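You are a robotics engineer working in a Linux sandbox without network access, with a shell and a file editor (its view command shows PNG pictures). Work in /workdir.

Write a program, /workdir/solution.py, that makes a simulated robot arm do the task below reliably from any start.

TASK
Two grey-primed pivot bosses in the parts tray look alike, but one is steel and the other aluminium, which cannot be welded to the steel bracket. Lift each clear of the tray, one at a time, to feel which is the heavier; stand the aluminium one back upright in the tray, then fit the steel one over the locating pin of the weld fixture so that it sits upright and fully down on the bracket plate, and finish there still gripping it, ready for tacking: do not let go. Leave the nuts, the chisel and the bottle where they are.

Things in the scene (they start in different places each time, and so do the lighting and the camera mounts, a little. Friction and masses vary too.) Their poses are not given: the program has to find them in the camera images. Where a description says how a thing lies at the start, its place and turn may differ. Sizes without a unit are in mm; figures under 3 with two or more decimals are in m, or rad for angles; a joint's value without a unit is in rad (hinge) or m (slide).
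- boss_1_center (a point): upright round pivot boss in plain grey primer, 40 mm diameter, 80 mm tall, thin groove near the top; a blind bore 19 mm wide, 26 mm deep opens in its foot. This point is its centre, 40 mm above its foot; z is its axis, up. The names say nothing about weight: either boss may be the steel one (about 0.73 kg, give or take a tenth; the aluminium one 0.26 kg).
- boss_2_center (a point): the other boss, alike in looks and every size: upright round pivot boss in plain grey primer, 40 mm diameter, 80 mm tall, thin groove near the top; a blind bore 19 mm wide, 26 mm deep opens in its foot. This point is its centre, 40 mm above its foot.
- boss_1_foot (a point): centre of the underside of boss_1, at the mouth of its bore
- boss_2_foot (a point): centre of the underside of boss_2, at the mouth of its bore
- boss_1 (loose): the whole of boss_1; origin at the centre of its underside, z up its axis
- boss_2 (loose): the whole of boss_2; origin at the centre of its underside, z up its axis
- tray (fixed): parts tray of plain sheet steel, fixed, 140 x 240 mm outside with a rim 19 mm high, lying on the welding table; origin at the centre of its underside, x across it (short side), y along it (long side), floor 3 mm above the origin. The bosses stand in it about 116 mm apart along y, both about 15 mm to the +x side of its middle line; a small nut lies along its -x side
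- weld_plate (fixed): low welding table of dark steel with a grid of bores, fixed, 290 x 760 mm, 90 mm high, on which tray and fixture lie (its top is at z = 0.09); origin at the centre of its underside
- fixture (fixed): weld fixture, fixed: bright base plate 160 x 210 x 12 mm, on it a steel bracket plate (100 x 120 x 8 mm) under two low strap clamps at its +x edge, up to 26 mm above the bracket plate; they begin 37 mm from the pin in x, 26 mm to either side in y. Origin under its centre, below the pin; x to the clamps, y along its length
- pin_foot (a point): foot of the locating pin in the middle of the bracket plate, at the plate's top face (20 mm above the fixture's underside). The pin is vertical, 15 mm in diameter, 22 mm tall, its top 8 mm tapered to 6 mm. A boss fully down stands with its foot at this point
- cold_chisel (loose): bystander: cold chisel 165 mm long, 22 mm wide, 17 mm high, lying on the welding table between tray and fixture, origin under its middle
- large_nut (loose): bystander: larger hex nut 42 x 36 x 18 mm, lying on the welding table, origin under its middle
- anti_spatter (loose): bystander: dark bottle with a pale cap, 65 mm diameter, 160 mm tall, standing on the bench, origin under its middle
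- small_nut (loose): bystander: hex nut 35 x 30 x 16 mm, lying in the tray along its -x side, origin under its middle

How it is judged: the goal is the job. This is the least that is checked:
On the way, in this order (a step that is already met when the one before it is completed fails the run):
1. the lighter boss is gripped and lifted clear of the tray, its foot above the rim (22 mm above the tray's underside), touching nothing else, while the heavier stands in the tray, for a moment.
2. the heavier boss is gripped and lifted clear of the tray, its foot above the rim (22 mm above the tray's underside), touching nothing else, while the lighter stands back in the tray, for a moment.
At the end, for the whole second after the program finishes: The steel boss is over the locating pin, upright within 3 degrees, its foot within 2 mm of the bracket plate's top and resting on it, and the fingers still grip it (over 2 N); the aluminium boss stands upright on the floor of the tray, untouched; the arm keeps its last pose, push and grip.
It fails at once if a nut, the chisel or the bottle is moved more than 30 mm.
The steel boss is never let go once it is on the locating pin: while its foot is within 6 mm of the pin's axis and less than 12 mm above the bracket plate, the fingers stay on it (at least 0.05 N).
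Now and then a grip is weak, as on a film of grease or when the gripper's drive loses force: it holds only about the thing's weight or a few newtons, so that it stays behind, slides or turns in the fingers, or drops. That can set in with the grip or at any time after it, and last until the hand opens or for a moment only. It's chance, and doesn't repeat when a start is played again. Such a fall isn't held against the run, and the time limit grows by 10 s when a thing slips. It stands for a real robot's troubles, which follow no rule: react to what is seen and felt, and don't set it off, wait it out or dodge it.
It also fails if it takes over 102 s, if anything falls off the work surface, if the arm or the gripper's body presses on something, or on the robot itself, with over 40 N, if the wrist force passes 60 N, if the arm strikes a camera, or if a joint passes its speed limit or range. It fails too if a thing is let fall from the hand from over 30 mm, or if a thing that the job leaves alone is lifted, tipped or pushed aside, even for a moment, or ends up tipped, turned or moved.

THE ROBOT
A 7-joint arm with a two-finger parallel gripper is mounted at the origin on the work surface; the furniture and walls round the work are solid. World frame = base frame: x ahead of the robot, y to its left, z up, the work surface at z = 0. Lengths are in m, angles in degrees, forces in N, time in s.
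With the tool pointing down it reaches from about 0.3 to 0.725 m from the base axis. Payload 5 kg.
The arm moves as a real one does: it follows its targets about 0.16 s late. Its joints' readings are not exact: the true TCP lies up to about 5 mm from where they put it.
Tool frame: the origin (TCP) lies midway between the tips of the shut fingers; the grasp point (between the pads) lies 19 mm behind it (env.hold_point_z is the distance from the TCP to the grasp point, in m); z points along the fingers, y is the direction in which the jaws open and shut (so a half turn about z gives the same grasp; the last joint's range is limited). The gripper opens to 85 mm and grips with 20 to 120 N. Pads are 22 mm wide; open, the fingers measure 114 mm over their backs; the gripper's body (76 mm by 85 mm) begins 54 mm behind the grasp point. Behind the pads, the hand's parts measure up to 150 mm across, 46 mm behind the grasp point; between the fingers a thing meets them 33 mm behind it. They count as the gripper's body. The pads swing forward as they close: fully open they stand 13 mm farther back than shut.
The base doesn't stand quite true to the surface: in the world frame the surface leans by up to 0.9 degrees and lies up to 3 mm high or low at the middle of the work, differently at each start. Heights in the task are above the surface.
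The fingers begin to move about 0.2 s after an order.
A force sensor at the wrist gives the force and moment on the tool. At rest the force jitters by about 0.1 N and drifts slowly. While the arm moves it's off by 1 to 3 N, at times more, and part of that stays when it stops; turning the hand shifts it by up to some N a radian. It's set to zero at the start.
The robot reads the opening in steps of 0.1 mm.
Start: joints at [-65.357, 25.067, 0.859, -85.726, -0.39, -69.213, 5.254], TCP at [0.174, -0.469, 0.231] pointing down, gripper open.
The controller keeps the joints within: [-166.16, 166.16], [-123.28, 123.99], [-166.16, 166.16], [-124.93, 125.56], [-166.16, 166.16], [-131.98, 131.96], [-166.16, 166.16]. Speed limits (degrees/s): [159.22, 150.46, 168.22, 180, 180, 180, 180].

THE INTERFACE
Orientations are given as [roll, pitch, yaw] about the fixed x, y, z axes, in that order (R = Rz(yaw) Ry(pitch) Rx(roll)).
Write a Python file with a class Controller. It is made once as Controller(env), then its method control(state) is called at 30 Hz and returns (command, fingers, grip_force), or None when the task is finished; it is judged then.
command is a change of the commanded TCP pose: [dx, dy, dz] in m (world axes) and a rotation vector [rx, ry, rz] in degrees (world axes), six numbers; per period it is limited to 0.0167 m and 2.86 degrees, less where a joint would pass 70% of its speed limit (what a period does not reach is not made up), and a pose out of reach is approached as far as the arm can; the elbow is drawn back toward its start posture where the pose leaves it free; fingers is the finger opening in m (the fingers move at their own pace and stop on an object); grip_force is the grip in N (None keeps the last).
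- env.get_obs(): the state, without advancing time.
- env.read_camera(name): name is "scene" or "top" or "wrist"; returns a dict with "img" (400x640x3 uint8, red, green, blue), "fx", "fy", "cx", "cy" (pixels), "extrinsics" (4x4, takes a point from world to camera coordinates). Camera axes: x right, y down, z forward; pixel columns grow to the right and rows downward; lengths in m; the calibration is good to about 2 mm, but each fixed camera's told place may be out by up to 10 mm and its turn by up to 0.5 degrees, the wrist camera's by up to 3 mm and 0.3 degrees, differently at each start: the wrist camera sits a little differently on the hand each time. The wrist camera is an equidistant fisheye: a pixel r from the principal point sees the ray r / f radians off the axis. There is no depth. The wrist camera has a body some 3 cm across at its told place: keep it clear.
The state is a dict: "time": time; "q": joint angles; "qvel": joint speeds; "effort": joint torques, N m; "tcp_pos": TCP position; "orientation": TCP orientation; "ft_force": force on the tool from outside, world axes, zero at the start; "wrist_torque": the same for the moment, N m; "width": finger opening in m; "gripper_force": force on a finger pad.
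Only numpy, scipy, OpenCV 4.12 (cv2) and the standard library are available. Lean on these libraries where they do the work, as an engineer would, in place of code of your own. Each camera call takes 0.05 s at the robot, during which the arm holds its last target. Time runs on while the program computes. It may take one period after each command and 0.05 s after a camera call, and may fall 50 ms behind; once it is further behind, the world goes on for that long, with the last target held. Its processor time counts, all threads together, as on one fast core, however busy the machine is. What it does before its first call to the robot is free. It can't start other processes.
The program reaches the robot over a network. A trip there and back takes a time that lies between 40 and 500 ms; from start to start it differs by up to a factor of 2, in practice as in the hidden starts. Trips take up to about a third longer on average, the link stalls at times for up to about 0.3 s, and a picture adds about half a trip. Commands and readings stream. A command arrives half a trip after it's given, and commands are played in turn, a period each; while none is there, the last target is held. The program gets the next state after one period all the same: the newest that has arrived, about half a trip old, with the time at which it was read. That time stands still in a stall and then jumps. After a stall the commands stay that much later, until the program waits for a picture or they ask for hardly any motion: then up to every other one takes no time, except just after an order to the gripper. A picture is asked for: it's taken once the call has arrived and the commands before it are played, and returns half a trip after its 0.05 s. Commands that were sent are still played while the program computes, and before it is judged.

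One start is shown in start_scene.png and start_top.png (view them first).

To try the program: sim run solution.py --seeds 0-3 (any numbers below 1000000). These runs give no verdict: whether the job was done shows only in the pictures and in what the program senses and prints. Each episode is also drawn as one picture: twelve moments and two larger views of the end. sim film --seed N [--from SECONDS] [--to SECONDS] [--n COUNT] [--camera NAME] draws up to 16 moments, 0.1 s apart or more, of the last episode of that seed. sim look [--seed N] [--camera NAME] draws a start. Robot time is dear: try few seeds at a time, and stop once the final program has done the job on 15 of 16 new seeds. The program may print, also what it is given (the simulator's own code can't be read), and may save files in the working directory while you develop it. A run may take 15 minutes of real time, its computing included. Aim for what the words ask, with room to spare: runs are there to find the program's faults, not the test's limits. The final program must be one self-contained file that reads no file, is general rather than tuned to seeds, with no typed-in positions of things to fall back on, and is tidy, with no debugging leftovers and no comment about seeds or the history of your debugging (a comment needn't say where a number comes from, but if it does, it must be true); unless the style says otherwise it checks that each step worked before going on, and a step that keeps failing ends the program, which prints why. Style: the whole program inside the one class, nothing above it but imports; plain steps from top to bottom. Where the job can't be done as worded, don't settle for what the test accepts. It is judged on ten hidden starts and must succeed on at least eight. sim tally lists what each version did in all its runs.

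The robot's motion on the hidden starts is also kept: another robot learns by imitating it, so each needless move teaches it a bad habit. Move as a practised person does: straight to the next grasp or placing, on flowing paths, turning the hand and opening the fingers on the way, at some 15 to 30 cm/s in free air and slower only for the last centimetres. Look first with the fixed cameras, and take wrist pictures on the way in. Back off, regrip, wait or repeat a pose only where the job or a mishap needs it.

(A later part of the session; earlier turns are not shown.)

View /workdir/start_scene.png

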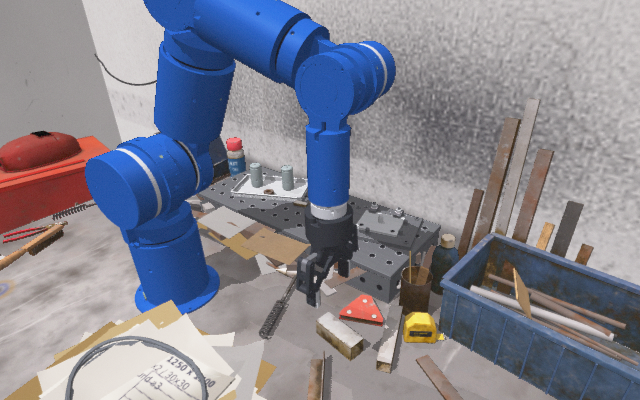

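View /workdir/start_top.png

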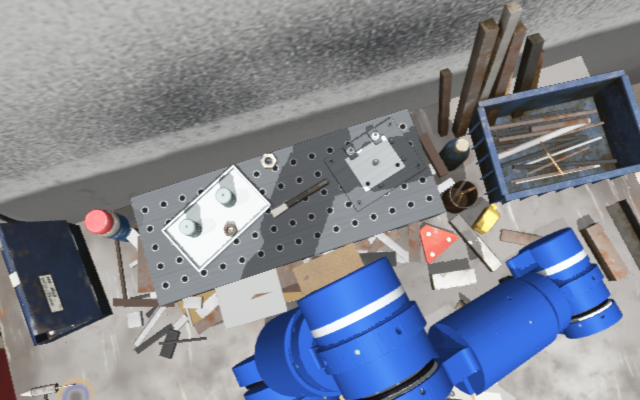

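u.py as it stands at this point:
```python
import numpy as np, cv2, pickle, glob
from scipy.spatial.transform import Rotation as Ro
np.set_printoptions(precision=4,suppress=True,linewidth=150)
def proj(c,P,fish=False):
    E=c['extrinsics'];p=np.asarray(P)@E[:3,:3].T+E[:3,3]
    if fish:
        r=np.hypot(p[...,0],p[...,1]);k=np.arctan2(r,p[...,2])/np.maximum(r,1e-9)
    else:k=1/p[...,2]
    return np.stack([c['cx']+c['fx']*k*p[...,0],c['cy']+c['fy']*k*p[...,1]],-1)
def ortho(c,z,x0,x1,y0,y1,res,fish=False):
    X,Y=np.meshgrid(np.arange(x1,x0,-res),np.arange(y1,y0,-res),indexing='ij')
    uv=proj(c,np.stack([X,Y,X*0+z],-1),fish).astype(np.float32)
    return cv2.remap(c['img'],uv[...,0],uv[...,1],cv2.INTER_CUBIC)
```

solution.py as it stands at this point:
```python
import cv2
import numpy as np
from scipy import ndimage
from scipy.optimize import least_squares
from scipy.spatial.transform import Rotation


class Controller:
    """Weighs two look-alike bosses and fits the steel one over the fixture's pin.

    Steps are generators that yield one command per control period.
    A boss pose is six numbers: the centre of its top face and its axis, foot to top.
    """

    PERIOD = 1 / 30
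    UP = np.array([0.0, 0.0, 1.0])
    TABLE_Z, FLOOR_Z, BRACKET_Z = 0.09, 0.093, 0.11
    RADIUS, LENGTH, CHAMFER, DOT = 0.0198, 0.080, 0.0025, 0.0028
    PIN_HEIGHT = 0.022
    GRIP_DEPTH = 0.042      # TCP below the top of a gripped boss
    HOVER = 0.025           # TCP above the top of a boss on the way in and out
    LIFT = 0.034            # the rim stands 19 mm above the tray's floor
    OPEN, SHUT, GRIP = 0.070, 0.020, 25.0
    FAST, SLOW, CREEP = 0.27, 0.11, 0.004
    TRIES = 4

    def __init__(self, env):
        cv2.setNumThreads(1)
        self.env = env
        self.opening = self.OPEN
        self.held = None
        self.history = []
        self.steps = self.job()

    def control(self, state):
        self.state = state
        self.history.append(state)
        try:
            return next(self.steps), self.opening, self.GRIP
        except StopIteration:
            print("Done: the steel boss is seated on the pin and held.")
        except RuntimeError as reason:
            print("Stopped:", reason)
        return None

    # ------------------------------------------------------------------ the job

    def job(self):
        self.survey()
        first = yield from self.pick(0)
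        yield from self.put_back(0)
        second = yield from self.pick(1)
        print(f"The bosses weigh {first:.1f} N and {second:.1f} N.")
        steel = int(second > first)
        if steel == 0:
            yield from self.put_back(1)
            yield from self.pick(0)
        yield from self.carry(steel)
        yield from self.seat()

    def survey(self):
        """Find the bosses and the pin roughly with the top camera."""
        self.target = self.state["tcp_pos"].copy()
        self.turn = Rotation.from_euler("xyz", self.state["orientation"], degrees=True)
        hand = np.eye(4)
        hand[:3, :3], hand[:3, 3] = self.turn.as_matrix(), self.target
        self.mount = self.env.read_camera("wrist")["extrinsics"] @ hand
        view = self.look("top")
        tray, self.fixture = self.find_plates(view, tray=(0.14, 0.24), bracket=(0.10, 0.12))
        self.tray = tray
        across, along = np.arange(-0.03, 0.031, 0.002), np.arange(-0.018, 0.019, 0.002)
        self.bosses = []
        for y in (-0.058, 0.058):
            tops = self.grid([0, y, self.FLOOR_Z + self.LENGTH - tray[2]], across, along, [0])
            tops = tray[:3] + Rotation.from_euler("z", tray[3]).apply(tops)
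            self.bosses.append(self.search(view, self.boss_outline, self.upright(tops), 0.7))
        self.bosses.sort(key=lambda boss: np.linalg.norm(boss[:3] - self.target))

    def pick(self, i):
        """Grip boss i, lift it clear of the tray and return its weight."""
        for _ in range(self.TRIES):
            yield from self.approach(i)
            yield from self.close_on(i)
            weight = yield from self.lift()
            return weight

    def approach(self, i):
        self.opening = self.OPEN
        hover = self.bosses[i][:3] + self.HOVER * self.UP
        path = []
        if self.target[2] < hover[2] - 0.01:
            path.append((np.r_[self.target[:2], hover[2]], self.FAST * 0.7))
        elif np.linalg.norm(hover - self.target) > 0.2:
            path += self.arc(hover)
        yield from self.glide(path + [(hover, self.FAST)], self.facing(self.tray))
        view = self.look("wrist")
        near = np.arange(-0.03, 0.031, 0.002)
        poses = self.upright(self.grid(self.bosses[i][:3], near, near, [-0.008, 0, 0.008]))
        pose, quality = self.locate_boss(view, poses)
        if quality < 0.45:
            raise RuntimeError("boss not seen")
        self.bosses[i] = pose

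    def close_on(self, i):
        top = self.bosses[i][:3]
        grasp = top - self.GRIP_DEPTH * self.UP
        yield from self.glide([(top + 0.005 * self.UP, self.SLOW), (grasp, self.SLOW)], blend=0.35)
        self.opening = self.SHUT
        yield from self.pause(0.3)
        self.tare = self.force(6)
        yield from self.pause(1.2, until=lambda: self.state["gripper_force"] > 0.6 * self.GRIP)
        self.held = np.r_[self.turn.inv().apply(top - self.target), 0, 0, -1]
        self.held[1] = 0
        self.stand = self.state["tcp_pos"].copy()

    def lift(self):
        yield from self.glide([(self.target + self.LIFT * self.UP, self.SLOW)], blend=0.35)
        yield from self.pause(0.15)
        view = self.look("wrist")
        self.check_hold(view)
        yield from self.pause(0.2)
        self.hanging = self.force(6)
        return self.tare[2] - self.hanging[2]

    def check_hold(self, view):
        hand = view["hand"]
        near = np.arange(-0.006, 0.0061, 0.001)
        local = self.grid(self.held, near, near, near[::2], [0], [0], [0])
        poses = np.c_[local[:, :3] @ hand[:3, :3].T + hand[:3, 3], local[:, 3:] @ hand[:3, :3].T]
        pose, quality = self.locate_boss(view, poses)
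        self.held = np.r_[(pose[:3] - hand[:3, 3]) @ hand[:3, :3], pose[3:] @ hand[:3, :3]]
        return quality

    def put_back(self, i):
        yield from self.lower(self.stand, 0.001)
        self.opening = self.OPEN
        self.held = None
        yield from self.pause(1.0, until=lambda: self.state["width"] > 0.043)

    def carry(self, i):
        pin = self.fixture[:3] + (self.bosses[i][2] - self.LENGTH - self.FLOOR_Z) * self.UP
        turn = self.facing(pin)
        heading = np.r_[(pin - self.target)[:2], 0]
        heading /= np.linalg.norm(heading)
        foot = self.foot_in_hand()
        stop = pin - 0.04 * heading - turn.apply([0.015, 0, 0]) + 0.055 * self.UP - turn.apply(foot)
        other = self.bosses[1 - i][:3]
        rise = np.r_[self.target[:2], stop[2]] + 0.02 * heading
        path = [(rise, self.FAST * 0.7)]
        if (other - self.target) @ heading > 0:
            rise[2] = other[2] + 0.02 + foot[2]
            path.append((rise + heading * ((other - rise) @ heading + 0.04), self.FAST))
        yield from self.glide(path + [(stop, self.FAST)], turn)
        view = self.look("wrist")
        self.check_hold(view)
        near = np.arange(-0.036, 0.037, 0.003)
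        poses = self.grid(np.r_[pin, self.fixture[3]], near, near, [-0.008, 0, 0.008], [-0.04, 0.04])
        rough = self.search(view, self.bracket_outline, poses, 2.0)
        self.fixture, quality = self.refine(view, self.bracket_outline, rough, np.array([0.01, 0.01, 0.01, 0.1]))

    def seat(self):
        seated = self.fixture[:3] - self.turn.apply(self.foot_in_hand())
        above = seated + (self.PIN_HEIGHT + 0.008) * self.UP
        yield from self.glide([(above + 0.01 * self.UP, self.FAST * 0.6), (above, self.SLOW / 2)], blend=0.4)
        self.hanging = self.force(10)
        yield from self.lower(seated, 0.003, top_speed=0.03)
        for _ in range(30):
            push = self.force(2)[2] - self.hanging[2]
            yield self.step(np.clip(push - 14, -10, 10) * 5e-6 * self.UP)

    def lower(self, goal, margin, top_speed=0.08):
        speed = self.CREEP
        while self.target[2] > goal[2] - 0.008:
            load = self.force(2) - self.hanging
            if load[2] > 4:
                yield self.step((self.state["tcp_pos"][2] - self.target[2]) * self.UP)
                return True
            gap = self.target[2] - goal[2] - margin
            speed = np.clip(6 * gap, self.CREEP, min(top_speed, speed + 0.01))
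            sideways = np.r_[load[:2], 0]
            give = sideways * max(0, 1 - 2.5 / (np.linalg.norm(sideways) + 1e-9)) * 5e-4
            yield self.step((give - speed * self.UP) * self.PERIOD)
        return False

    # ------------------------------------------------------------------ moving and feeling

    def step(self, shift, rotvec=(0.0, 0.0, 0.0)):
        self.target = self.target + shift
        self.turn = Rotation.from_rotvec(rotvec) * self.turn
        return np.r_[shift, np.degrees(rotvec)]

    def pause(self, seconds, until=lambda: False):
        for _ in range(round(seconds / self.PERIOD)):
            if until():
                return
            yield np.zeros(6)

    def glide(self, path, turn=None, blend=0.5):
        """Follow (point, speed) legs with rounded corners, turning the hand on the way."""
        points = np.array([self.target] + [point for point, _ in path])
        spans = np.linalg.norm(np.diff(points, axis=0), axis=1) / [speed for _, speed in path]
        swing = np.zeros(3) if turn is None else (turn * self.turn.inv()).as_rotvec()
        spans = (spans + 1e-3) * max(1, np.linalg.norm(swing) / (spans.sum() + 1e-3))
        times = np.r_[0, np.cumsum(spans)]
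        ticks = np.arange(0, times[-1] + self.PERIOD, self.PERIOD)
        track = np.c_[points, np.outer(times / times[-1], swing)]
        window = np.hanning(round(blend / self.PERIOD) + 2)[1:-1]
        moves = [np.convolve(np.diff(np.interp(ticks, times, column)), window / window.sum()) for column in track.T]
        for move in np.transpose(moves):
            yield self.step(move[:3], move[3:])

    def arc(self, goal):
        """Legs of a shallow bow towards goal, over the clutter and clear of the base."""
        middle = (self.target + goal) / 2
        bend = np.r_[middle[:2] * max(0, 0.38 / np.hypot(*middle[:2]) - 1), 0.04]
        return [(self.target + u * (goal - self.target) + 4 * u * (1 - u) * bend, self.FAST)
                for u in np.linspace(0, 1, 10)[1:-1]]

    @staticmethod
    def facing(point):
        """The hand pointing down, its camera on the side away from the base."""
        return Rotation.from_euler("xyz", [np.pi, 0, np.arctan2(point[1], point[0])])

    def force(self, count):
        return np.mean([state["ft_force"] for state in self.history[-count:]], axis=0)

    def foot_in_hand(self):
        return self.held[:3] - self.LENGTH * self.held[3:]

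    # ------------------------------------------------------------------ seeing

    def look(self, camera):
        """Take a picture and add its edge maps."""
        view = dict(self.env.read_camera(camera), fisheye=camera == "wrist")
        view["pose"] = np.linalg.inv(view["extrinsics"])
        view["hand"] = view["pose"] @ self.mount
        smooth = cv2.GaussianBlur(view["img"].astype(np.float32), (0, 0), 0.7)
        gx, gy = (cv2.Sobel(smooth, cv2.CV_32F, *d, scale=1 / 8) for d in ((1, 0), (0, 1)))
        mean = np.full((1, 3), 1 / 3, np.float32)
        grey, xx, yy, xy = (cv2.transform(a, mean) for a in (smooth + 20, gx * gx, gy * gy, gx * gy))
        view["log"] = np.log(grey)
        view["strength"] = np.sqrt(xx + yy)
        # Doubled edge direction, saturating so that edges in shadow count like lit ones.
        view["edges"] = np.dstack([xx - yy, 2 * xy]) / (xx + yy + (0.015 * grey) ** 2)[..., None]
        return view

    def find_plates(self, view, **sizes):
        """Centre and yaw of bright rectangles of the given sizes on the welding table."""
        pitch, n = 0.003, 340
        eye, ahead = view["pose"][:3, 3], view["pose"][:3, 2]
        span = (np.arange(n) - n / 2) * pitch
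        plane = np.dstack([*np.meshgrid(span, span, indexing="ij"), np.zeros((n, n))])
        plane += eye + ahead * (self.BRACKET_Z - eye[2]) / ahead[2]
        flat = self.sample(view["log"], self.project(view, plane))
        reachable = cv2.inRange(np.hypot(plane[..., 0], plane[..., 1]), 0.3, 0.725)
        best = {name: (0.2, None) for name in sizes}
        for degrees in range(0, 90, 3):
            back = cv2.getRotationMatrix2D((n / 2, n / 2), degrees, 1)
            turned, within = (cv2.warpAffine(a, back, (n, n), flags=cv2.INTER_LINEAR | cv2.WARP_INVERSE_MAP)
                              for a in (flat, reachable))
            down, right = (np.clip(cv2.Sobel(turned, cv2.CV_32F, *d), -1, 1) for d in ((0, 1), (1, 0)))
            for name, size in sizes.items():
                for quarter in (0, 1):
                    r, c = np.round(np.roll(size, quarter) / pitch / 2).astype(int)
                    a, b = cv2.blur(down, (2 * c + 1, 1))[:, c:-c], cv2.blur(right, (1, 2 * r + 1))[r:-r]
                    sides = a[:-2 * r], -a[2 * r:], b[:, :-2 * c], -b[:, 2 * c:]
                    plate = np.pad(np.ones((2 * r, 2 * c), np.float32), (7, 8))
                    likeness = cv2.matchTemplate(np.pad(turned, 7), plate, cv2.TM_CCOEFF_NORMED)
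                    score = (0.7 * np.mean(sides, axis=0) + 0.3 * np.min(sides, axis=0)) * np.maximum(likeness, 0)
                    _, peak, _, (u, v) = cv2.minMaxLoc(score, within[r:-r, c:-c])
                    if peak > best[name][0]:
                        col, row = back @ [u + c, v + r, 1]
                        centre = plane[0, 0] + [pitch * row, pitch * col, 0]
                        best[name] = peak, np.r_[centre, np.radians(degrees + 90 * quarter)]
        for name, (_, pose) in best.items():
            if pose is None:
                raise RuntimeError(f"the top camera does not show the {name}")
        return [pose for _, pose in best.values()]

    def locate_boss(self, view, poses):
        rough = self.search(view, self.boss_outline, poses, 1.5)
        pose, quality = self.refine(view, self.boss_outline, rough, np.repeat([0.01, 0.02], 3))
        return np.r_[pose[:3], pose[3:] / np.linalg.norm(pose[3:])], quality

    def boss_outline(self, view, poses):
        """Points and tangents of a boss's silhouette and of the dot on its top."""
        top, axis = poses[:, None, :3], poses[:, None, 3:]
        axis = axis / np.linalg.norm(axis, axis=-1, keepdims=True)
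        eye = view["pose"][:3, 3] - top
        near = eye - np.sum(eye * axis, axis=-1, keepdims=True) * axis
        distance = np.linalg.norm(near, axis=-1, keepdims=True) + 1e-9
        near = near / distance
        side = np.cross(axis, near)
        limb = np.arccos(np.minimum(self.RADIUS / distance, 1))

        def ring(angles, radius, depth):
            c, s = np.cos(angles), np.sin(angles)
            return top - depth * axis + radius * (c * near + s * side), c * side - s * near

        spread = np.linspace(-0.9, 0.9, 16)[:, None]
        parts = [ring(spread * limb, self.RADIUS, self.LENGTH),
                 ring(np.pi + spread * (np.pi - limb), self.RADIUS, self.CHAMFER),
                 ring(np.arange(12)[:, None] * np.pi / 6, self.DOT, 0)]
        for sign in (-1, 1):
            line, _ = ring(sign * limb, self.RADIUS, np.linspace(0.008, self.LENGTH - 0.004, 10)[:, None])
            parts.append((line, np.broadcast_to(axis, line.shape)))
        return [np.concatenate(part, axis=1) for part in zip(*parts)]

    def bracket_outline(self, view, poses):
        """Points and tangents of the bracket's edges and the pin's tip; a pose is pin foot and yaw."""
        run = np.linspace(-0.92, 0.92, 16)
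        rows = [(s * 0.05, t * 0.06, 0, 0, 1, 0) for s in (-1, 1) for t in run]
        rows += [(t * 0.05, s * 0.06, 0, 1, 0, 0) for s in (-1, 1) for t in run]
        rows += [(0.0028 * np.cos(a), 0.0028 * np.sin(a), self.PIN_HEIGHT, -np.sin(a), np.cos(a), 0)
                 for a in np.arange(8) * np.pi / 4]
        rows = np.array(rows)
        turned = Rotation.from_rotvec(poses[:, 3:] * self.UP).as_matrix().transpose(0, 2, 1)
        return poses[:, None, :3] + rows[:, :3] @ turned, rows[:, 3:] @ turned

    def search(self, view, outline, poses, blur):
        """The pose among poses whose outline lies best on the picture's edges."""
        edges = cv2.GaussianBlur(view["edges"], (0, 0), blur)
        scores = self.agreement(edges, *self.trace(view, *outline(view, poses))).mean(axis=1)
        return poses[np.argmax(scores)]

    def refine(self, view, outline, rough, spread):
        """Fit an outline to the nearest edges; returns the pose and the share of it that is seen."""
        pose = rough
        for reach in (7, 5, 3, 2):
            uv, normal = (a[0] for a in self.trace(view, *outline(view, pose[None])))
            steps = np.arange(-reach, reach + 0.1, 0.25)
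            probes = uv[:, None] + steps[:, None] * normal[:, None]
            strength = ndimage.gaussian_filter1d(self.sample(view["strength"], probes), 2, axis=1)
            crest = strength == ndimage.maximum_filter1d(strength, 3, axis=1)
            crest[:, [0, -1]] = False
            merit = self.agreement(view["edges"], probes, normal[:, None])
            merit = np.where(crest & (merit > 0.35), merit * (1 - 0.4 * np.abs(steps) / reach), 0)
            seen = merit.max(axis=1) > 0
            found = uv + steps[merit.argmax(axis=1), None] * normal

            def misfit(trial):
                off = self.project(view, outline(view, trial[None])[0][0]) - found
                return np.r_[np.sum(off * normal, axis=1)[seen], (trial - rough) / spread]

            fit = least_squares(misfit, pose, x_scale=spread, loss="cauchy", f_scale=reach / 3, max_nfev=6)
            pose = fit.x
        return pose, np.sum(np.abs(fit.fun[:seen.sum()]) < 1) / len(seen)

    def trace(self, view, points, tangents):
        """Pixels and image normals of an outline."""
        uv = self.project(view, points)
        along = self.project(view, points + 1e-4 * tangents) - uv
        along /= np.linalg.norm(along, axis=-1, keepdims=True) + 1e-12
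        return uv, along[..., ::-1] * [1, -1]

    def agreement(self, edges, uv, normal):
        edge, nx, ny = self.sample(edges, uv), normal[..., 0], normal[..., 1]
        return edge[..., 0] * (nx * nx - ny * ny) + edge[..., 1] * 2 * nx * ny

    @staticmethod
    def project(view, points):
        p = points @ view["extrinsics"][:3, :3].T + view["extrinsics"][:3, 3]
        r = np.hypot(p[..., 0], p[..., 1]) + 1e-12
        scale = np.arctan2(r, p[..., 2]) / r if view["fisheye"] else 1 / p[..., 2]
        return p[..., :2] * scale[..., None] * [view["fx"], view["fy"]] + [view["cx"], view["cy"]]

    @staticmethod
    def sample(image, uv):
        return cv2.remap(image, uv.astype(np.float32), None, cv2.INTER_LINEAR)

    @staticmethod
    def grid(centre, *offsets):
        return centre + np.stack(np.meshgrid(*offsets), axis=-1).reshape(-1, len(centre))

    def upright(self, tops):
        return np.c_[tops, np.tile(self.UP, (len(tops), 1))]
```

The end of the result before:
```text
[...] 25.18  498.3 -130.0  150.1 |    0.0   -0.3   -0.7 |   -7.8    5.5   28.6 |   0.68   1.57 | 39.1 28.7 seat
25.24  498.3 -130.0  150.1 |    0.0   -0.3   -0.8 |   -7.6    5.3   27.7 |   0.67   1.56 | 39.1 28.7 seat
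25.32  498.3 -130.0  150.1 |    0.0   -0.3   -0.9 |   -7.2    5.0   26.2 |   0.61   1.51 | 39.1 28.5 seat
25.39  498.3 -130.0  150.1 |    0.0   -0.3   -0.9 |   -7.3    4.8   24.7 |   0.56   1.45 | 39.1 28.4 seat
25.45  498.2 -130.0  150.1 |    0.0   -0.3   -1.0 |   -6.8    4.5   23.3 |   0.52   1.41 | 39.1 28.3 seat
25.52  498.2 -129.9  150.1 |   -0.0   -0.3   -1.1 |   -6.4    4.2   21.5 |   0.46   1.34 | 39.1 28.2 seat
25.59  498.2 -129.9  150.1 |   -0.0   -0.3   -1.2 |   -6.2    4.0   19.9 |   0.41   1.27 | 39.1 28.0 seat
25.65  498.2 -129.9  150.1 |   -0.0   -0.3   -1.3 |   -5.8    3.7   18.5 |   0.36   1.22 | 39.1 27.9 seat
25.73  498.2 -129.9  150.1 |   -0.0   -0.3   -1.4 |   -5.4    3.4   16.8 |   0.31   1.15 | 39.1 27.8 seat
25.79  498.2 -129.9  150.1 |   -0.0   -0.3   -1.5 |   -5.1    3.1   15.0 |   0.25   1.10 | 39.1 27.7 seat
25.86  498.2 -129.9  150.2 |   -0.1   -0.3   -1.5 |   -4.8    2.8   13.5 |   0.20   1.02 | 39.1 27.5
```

```bash
cd /workdir; cat > probe2.txt <<'E'
class Probe(Logged):
    def seat(s):
        seated = s.fixture[:3] - s.turn.apply(s.foot_in_hand()); U=s.UP
        s.note=seated
        side=Rotation.from_euler('z',s.fixture[3]).apply([-.01,-.038,0])
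        yield from s.glide([(seated+side+.03*U,.1)]); yield from s.pause(.6); s.hanging=s.force(6)
        yield from s.lower(seated+side,.003,top_speed=.03)
        yield from s.glide([(seated+side+.035*U,.1),(seated+.035*U,.1)]); yield from s.pause(.6); s.hanging=s.force(6)
        for h in (.017,.011,.003):
            yield from s.glide([(np.r_[s.target[:2],seated[2]+h],.02)]); yield from s.pause(.6)
            for ax in (0,1):
                e=s.turn.as_matrix()[:,ax]; ends=[]
                for sg in (1,-1):
                    for k in range(130):
                        if (s.force(2)-s.hanging)@e*sg<-3 and k>12:break
                        yield s.step(e*sg*1.2e-4)
                    ends.append((s.state['tcp_pos']-seated)@e)
                print(h,ax,np.array(ends)*1e3,np.mean(ends)*1e3)
                yield from s.glide([(s.target+e*(np.mean(ends)-(s.target-seated)@e),.02)]);yield from s.pause(.3)
        yield from s.lower(seated,.003)
        v=s.look('wrist'); s.check_hold(v); s.refine(v,s.bracket_outline,s.fixture,np.array([.01,.01,.01,.1]))
        z0=s.state['tcp_pos'][2]
        for k in range(120):
            if s.force(1)[2]>47:break
            yield s.step(-4e-5*U)
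            if k%6==0:print(k,(s.state['tcp_pos'][2]-z0)*1e3,s.force(1),s.state['gripper_force'])
Controller=Probe
E
cat solution.py wrap.txt probe2.txt > dev2.py; sim run dev2.py --seeds 2
```

```text
seed 2: ran (66.94 s, 0.38 s of it while the program computed)
  peaks (forces smoothed over 0.04 s; joint_speed as a share of its limit): {'wrist_N': 48.65, 'joint_speed': 0.19}
  printed:
      3.1 boss [ 0.5494 -0.2054  0.1725  0.007  -0.0104  0.9999] q 0.88
      5.7 boss [ 0.5509 -0.2075  0.2081  0.0018 -0.0039  1.    ] q 0.78
         held [ 0.0012  0.0012 -0.0426  0.0074  0.0032 -1.    ] 0.78125
      8.0 lower True [ 1.6275 -0.5553  0.0132] lat 1.7
      9.6 boss [ 0.4893 -0.1012  0.1735  0.0046 -0.0115  0.9999] q 0.95
      12.4 boss [ 0.489  -0.1026  0.2073 -0.0011 -0.0027  1.    ] q 0.78
         held [-0.0005  0.0014 -0.0408  0.0043  0.0018 -1.    ] 0.78125
    The bosses weigh 2.4 N and 7.1 N.
      14.7 boss [ 0.3749  0.1865  0.2472  0.007  -0.0066  0.9999] q 0.67
         held [-0.001   0.0016 -0.04    0.002   0.0078 -1.    ] 0.671875
      14.7 brac [0.3668 0.2344 0.1138 0.5958] q 0.72
      19.4 lower True [ 0.0826 -0.4236 -1.8945] lat 2.6
    0.017 0 [ 7.2766 -4.707 ] 1.284815063093859
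    0.017 1 [11.1222 -1.7916] 4.665310314856242
    0.011 0 [ 0.9877 -2.2784] -0.6453455326389033
    0.011 1 [ 4.841  -3.1377] 0.8516330537202462
    0.003 0 [-0.5437 -2.9958] -1.7697106104316342
    0.003 1 [ 2.691  -0.7291] 0.980949918018607
      62.2 lower True [-0.6302 -2.156  -0.9331] lat 3.5
      62.2 boss [0.3668 0.2322 0.1931 0.0142 0.0072 0.9998] q 0.69
         held [-0.0009  0.0014 -0.0403  0.018   0.0018 -0.9998] 0.6875
      62.2 brac [0.3663 0.2339 0.1134 0.5936] q 0.57
    0 -0.08947816730231484 [-4.9914 -2.5259 17.8072] 29.566808095551096
    6 -0.0871473413151802 [-5.0369 -2.4763 17.9355] 29.567200668971054
    12 -0.08900574286718754 [-5.0137 -2.5458 17.9018] 29.56690220773453
    18 -0.08884288310886945 [-5.0187 -2.5406 17.7984] 29.567706688831095
    24 -0.08893796749043226 [-5.076  -2.4421 17.7699] 29.56754287413787
    30 -0.08950112462197124 [-4.9353 -2.5531 17.9191] 29.566936467890628
    36 -0.08957233135964415 [-5.0678 -2.5886 17.8995] 29.56735195184592
    42 -0.08823009419581251 [-5.0188 -2.4536 17.7893] 29.566593791241758
    48 -0.09000906590531099 [-4.953  -2.4754 17.8785] 29.567400712694507
    54 -0.08838867250335336 [-4.9375 -2.6006 17.8565] 29.566373683337588
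    60 -0.09081886296052888 [-4.8196 -2.5019 17.9307] 29.56685954297427
    66 -0.21723679253204953 [-4.3719 -2.9151 24.6658] 30.035705885093194
    72 -0.21980541834401568 [-4.3098 -2.9882 24.8937] 30.046849104983266
    78 -0.35153649205757476 [-5.8778 -4.313  32.9527] 30.700914157787338
    84 -0.5136602310493177 [-6.3074 -5.3776 43.2502] 31.512320482288487
    Done: the steel boss is seated on the pin and held.
    d/run_1799215587405.pkl
seed 2 drawn, picture: /workdir/pics/film_7_2.png
1 run
```

```bash
cd /workdir; cat > t3.py <<'E'
from u import *
L,P,F=pickle.load(open('d/run_1799215587405.pkl','rb'))
S=[l for l in L if 22<l['time']<62]
p=np.array([l['tcp_pos'] for l in S]);f=np.array([l['ft_force'] for l in S]);t=np.array([l['time'] for l in S])
h=f[np.argmax(p[:,2]<.180)];print(h)
im=np.full((600,1800,3),255,np.uint8)
for k,(a,b) in enumerate([(.1690,.174),(.163,.168),(.153,.160)]):
    m=(p[:,2]>a)&(p[:,2]<b);print(m.sum())
    for q,g in zip(p[m],f[m]-h):
        c=(q[:2]-[.3668,.2344])*3e4+[300+600*k,300];n=np.linalg.norm(g[:2])
        cv2.circle(im,tuple(c.astype(int)),2,(0,160,0) if n<1 else (0,0,255),-1)
        if n>1:cv2.line(im,tuple(c.astype(int)),tuple((c+g[:2]*8).astype(int)),(0,0,255))
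    cv2.circle(im,(300+600*k,300),60,(0,0,0))
from solution import Controller
c=Controller(None);J=[]
for i,n,ps,q in F[-4:]:
    w=P[i];uv=c.project(w,getattr(c,n)(w,ps[None])[0][0]);g=cv2.resize(w['img'][...,::-1],None,fx=4,fy=4,interpolation=cv2.INTER_CUBIC)
    for u in uv:cv2.circle(g,(int(u[0]*4+2),int(u[1]*4+2)),1,(0,0,255),-1)
    J.append(cv2.getRectSubPix(g,(900,760),tuple(uv.mean(0)*4)))
cv2.imwrite('m.png',np.vstack([im,np.hstack(J[:2]),np.hstack(J[2:])]))
E
python3 t3.py
```

View /workdir/m.png

```text
[-0.3982  0.3517 -7.1735]
549
175
328
```

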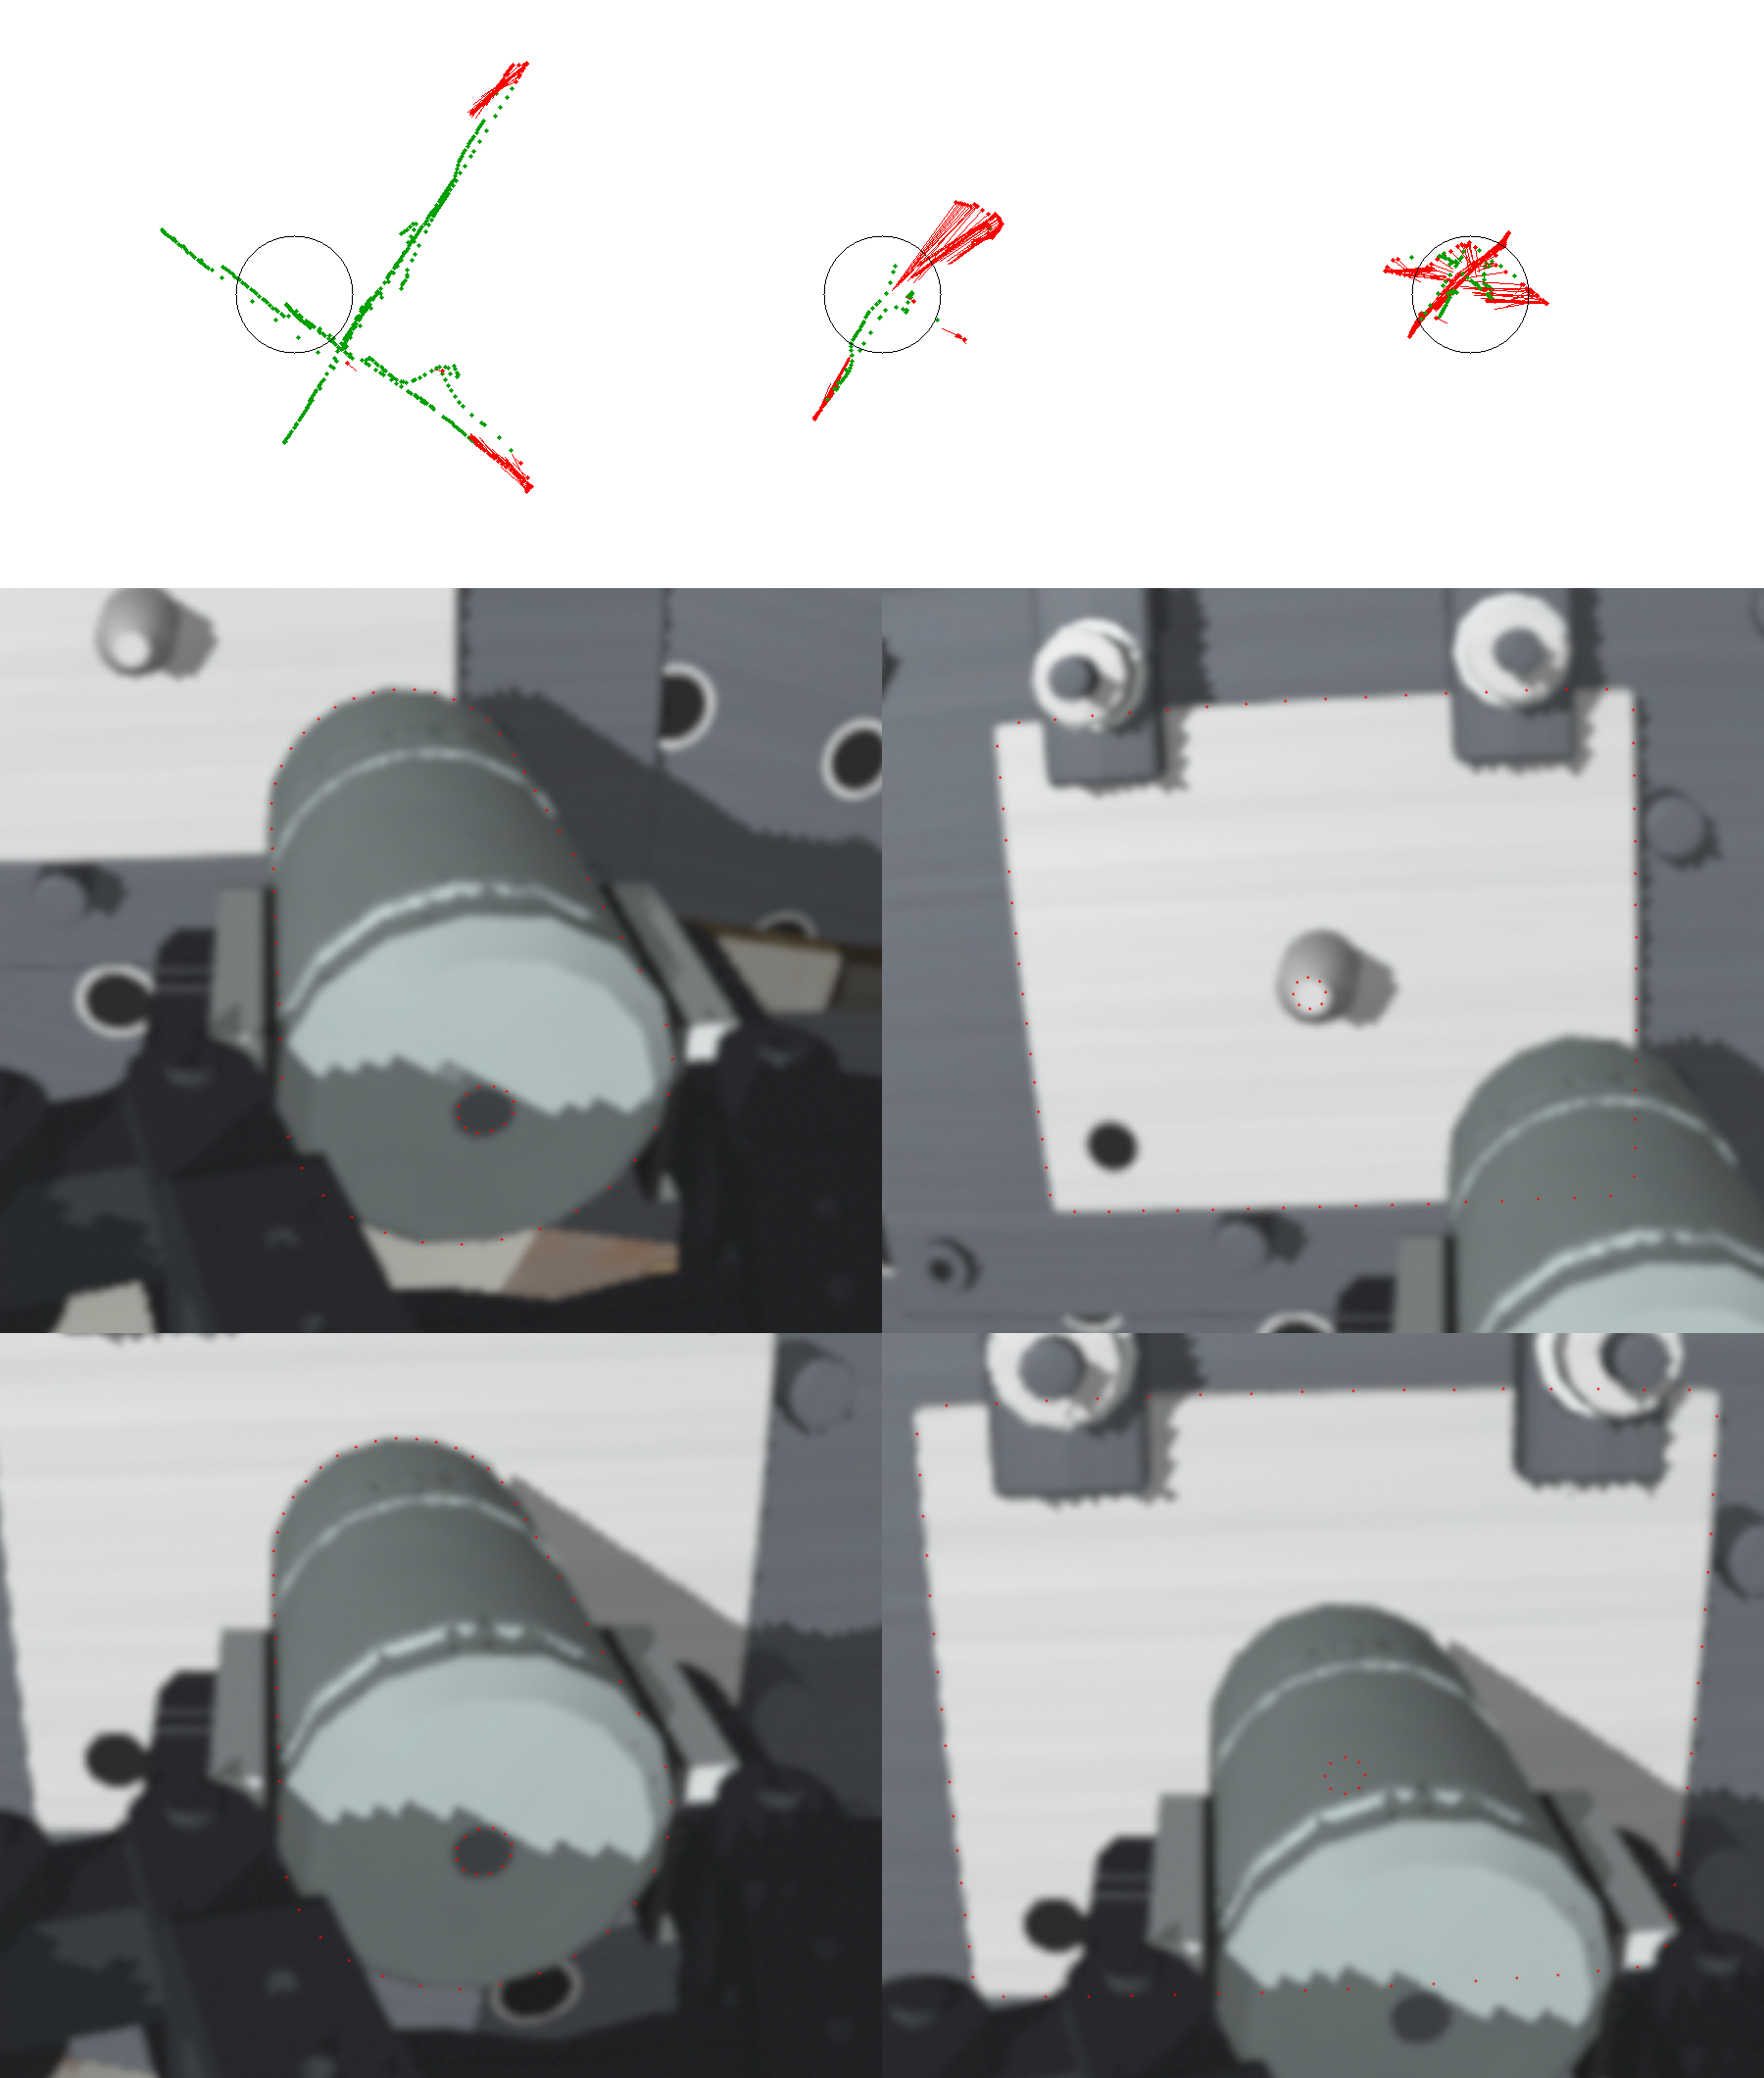

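```bash
cd /workdir; sed -i 's/ring(spread \* limb, self.RADIUS, self.LENGTH)/ring(spread * limb, self.RADIUS, self.LENGTH - self.FOOT)/; s/^    PIN_HEIGHT = 0.022/    PIN_HEIGHT = 0.022\n    FOOT = 0.0/' solution.py
cat > t4.py <<'E'
from u import *
from solution import Controller
class Env:
    def read_camera(s,n):return s.p
e=Env();c=Controller(e);c.mount=np.eye(4)
def V(p):e.p=p;return c.look('wrist')
log,P=pickle.load(open('d/ex0.pkl','rb'));P={p['name']:V(p) for p in P}
R=[pickle.load(open('d/run_%s.pkl'%n,'rb')) for n in ('1799215285804','1799215301291','1799215587405')]
for rad,foot,ch in [(.0198,0,.0025),(.0198,.002,.0025),(.0198,.002,.0015),(.0198,.002,.0035),(.0195,.002,.0025),(.0195,.001,.0025),(.0192,.002,.0025)]:
    c.RADIUS,c.FOOT,c.CHAMFER=rad,foot,ch;print(rad,foot,ch)
    for n,b in [('far',0),('hover2',0),('around',0),('far',1),('hover2',1),('around',1),('lift',1)]:
        g=np.r_[[(.470,-.1405,.178),(.5277,-.2425,.177)][b],0,0,1]
        p,q=c.refine(P[n],c.boss_outline,g,np.repeat([.01,.05],3));print('   ',n,b,(p[:5]*1e3).round(1),round(q,2))
    for (L,Q,F),k in zip(R,(-2,-2,-4)):
        i,n,ps,q=F[k];w=V(Q[i]);p,q=c.refine(w,c.boss_outline,ps,np.repeat([.01,.05],3));H=Q[i]['hand']
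        print('    held foot',((p[:3]-.08*p[3:]-H[:3,3])@H[:3,:3]*1e3).round(1),(p[3:]@H[:3,:3]*1e3).round(),round(q,2))
E
python3 t4.py
```

```text
0.0198 0 0.0025
    far 0 [ 470.6 -140.   178.5   -8.3  -29.7] 0.89
    hover2 0 [ 470.  -140.5  178.7    6.2  -20.1] 0.98
    around 0 [ 470.  -141.5  179.6   14.   -18.9] 0.84
    far 1 [ 532.5 -241.9  160.5    5.4  -20.4] 0.7
    hover2 1 [ 527.6 -242.3  177.3   -5.6    4.7] 0.98
    around 1 [ 526.8 -243.6  177.3   -5.6    7.2] 0.83
    lift 1 [ 527.4 -242.8  177.5   -5.1    6.9] 0.91
    held foot [-1.2  1.4 40.3] [    3.    10. -1000.] 0.8
    held foot [-2.4 -1.3 39.2] [   16.     1. -1000.] 0.69
    held foot [-1.1  0.9 40. ] [    2.     8. -1000.] 0.67
0.0198 0.002 0.0025
    far 0 [ 470.6 -140.   178.6   -8.5  -23.9] 0.89
    hover2 0 [ 470.  -140.4  178.9    0.3  -19.6] 1.0
    around 0 [ 469.6 -141.5  179.     3.5  -18.5] 0.86
    far 1 [ 532.7 -241.9  160.     8.2  -20.9] 0.7
    hover2 1 [ 527.5 -242.4  177.3   -7.3   -2.9] 0.98
    around 1 [ 526.8 -243.6  177.3   -9.    -2.1] 0.89
    lift 1 [ 527.4 -242.8  177.6   -6.6   -1.9] 0.91
    held foot [-0.6  1.2 40.1] [   -4.    12. -1000.] 0.8
    held foot [-1.9 -1.5 39.1] [   10.     5. -1000.] 0.66
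    held foot [-0.5  0.7 39.8] [   -5.    11. -1000.] 0.7
0.0198 0.002 0.0015
    far 0 [ 470.5 -139.5  176.9  -10.   -22.5] 0.89
    hover2 0 [ 469.6 -140.4  177.3   -2.1  -19.8] 1.0
    around 0 [ 469.9 -141.5  179.5    6.1  -17.8] 0.8
    far 1 [ 532.6 -241.9  159.1    4.4  -22.2] 0.67
    hover2 1 [ 527.4 -243.   175.5   -7.9   -5.4] 0.98
    around 1 [ 527.  -242.7  178.4   -7.7    4.9] 0.72
    lift 1 [ 527.3 -243.4  176.5   -7.7   -5.7] 0.88
    held foot [-1.   1.2 41.7] [   -7.    15. -1000.] 0.77
    held foot [-2.2 -1.7 40.6] [   10.    10. -1000.] 0.53
    held foot [-1.   0.7 41.9] [  -11.    16. -1000.] 0.66
0.0198 0.002 0.0035
    far 0 [ 470.7 -140.5  180.    -6.6  -26.9] 0.89
    hover2 0 [ 470.5 -140.5  180.1    2.8  -19.8] 0.97
    around 0 [ 470.1 -141.6  179.8    7.2  -19.2] 0.92
    far 1 [ 532.4 -241.8  161.4    8.3  -18.3] 0.66
    hover2 1 [ 527.7 -241.5  179.2   -5.2    2.2] 0.98
    around 1 [ 527.1 -242.6  178.7   -6.4    6.4] 0.92
    lift 1 [ 527.5 -242.   179.    -6.     3.9] 0.94
    held foot [-0.2  0.9 38. ] [    7.     9. -1000.] 0.78
    held foot [-1.6 -1.4 37.5] [   17.     0. -1000.] 0.73
    held foot [-0.1  0.6 38. ] [    2.     7. -1000.] 0.73
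0.0195 0.002 0.0025
    far 0 [ 470.9 -141.3  181.8   -7.8  -25.9] 0.89
    hover2 0 [ 471.1 -140.6  181.3    3.3  -19.9] 0.98
    around 0 [ 471.1 -141.6  180.9   10.3  -18.8] 0.86
    far 1 [ 531.9 -241.8  164.1    6.9  -20.8] 0.7
    hover2 1 [ 527.9 -240.9  180.1   -6.     2.2] 0.98
    around 1 [ 527.1 -242.3  178.8   -7.6    2.9] 0.89
    lift 1 [ 527.7 -241.4  179.6   -5.8    3.2] 0.91
    held foot [ 0.1  1.  38.7] [   -1.    10. -1000.] 0.81
    held foot [-1.1 -1.8 37.6] [   13.     4. -1000.] 0.62
    held foot [ 0.2  0.5 38.4] [   -1.     9. -1000.] 0.72
0.0195 0.001 0.0025
    far 0 [ 470.9 -141.4  182.1   -7.   -30.1] 0.89
    hover2 0 [ 471.3 -140.6  181.7    7.   -19.8] 1.0
    around 0 [ 471.2 -141.6  181.1   14.6  -19.4] 0.88
    far 1 [ 531.9 -241.8  164.7    7.1  -19.9] 0.67
    hover2 1 [ 527.9 -240.9  180.1   -4.8    5.4] 0.98
    around 1 [ 527.1 -242.3  178.7   -5.4    7.4] 0.81
    lift 1 [ 527.7 -241.4  179.6   -4.3    7.5] 0.91
    held foot [-0.2  1.1 38.7] [    3.     9. -1000.] 0.81
    held foot [-1.4 -1.7 37.7] [   17.     4. -1000.] 0.64
    held foot [-0.1  0.6 38.5] [    1.     8. -1000.] 0.7
0.0192 0.002 0.0025
    far 0 [ 471.2 -142.9  185.8   -7.3  -31.9] 0.89
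    hover2 0 [ 472.4 -140.7  184.3    6.5  -19.8] 0.97
    around 0 [ 472.4 -141.7  182.6   16.1  -19. ] 0.84
    far 1 [ 531.2 -241.6  168.7    5.2  -20.6] 0.69
    hover2 1 [ 528.2 -239.6  182.8   -4.8    5.6] 0.98
    around 1 [ 527.4 -240.8  180.3   -5.2    8.8] 0.78
    lift 1 [ 528.  -240.   181.8   -4.4    8.9] 0.91
    held foot [ 0.9  0.8 37.1] [    4.     8. -1000.] 0.83
    held foot [-0.3 -2.  36.1] [   16.     5. -1000.] 0.7
    held foot [ 1.   0.3 36.7] [    3.     7. -1000.] 0.72
```

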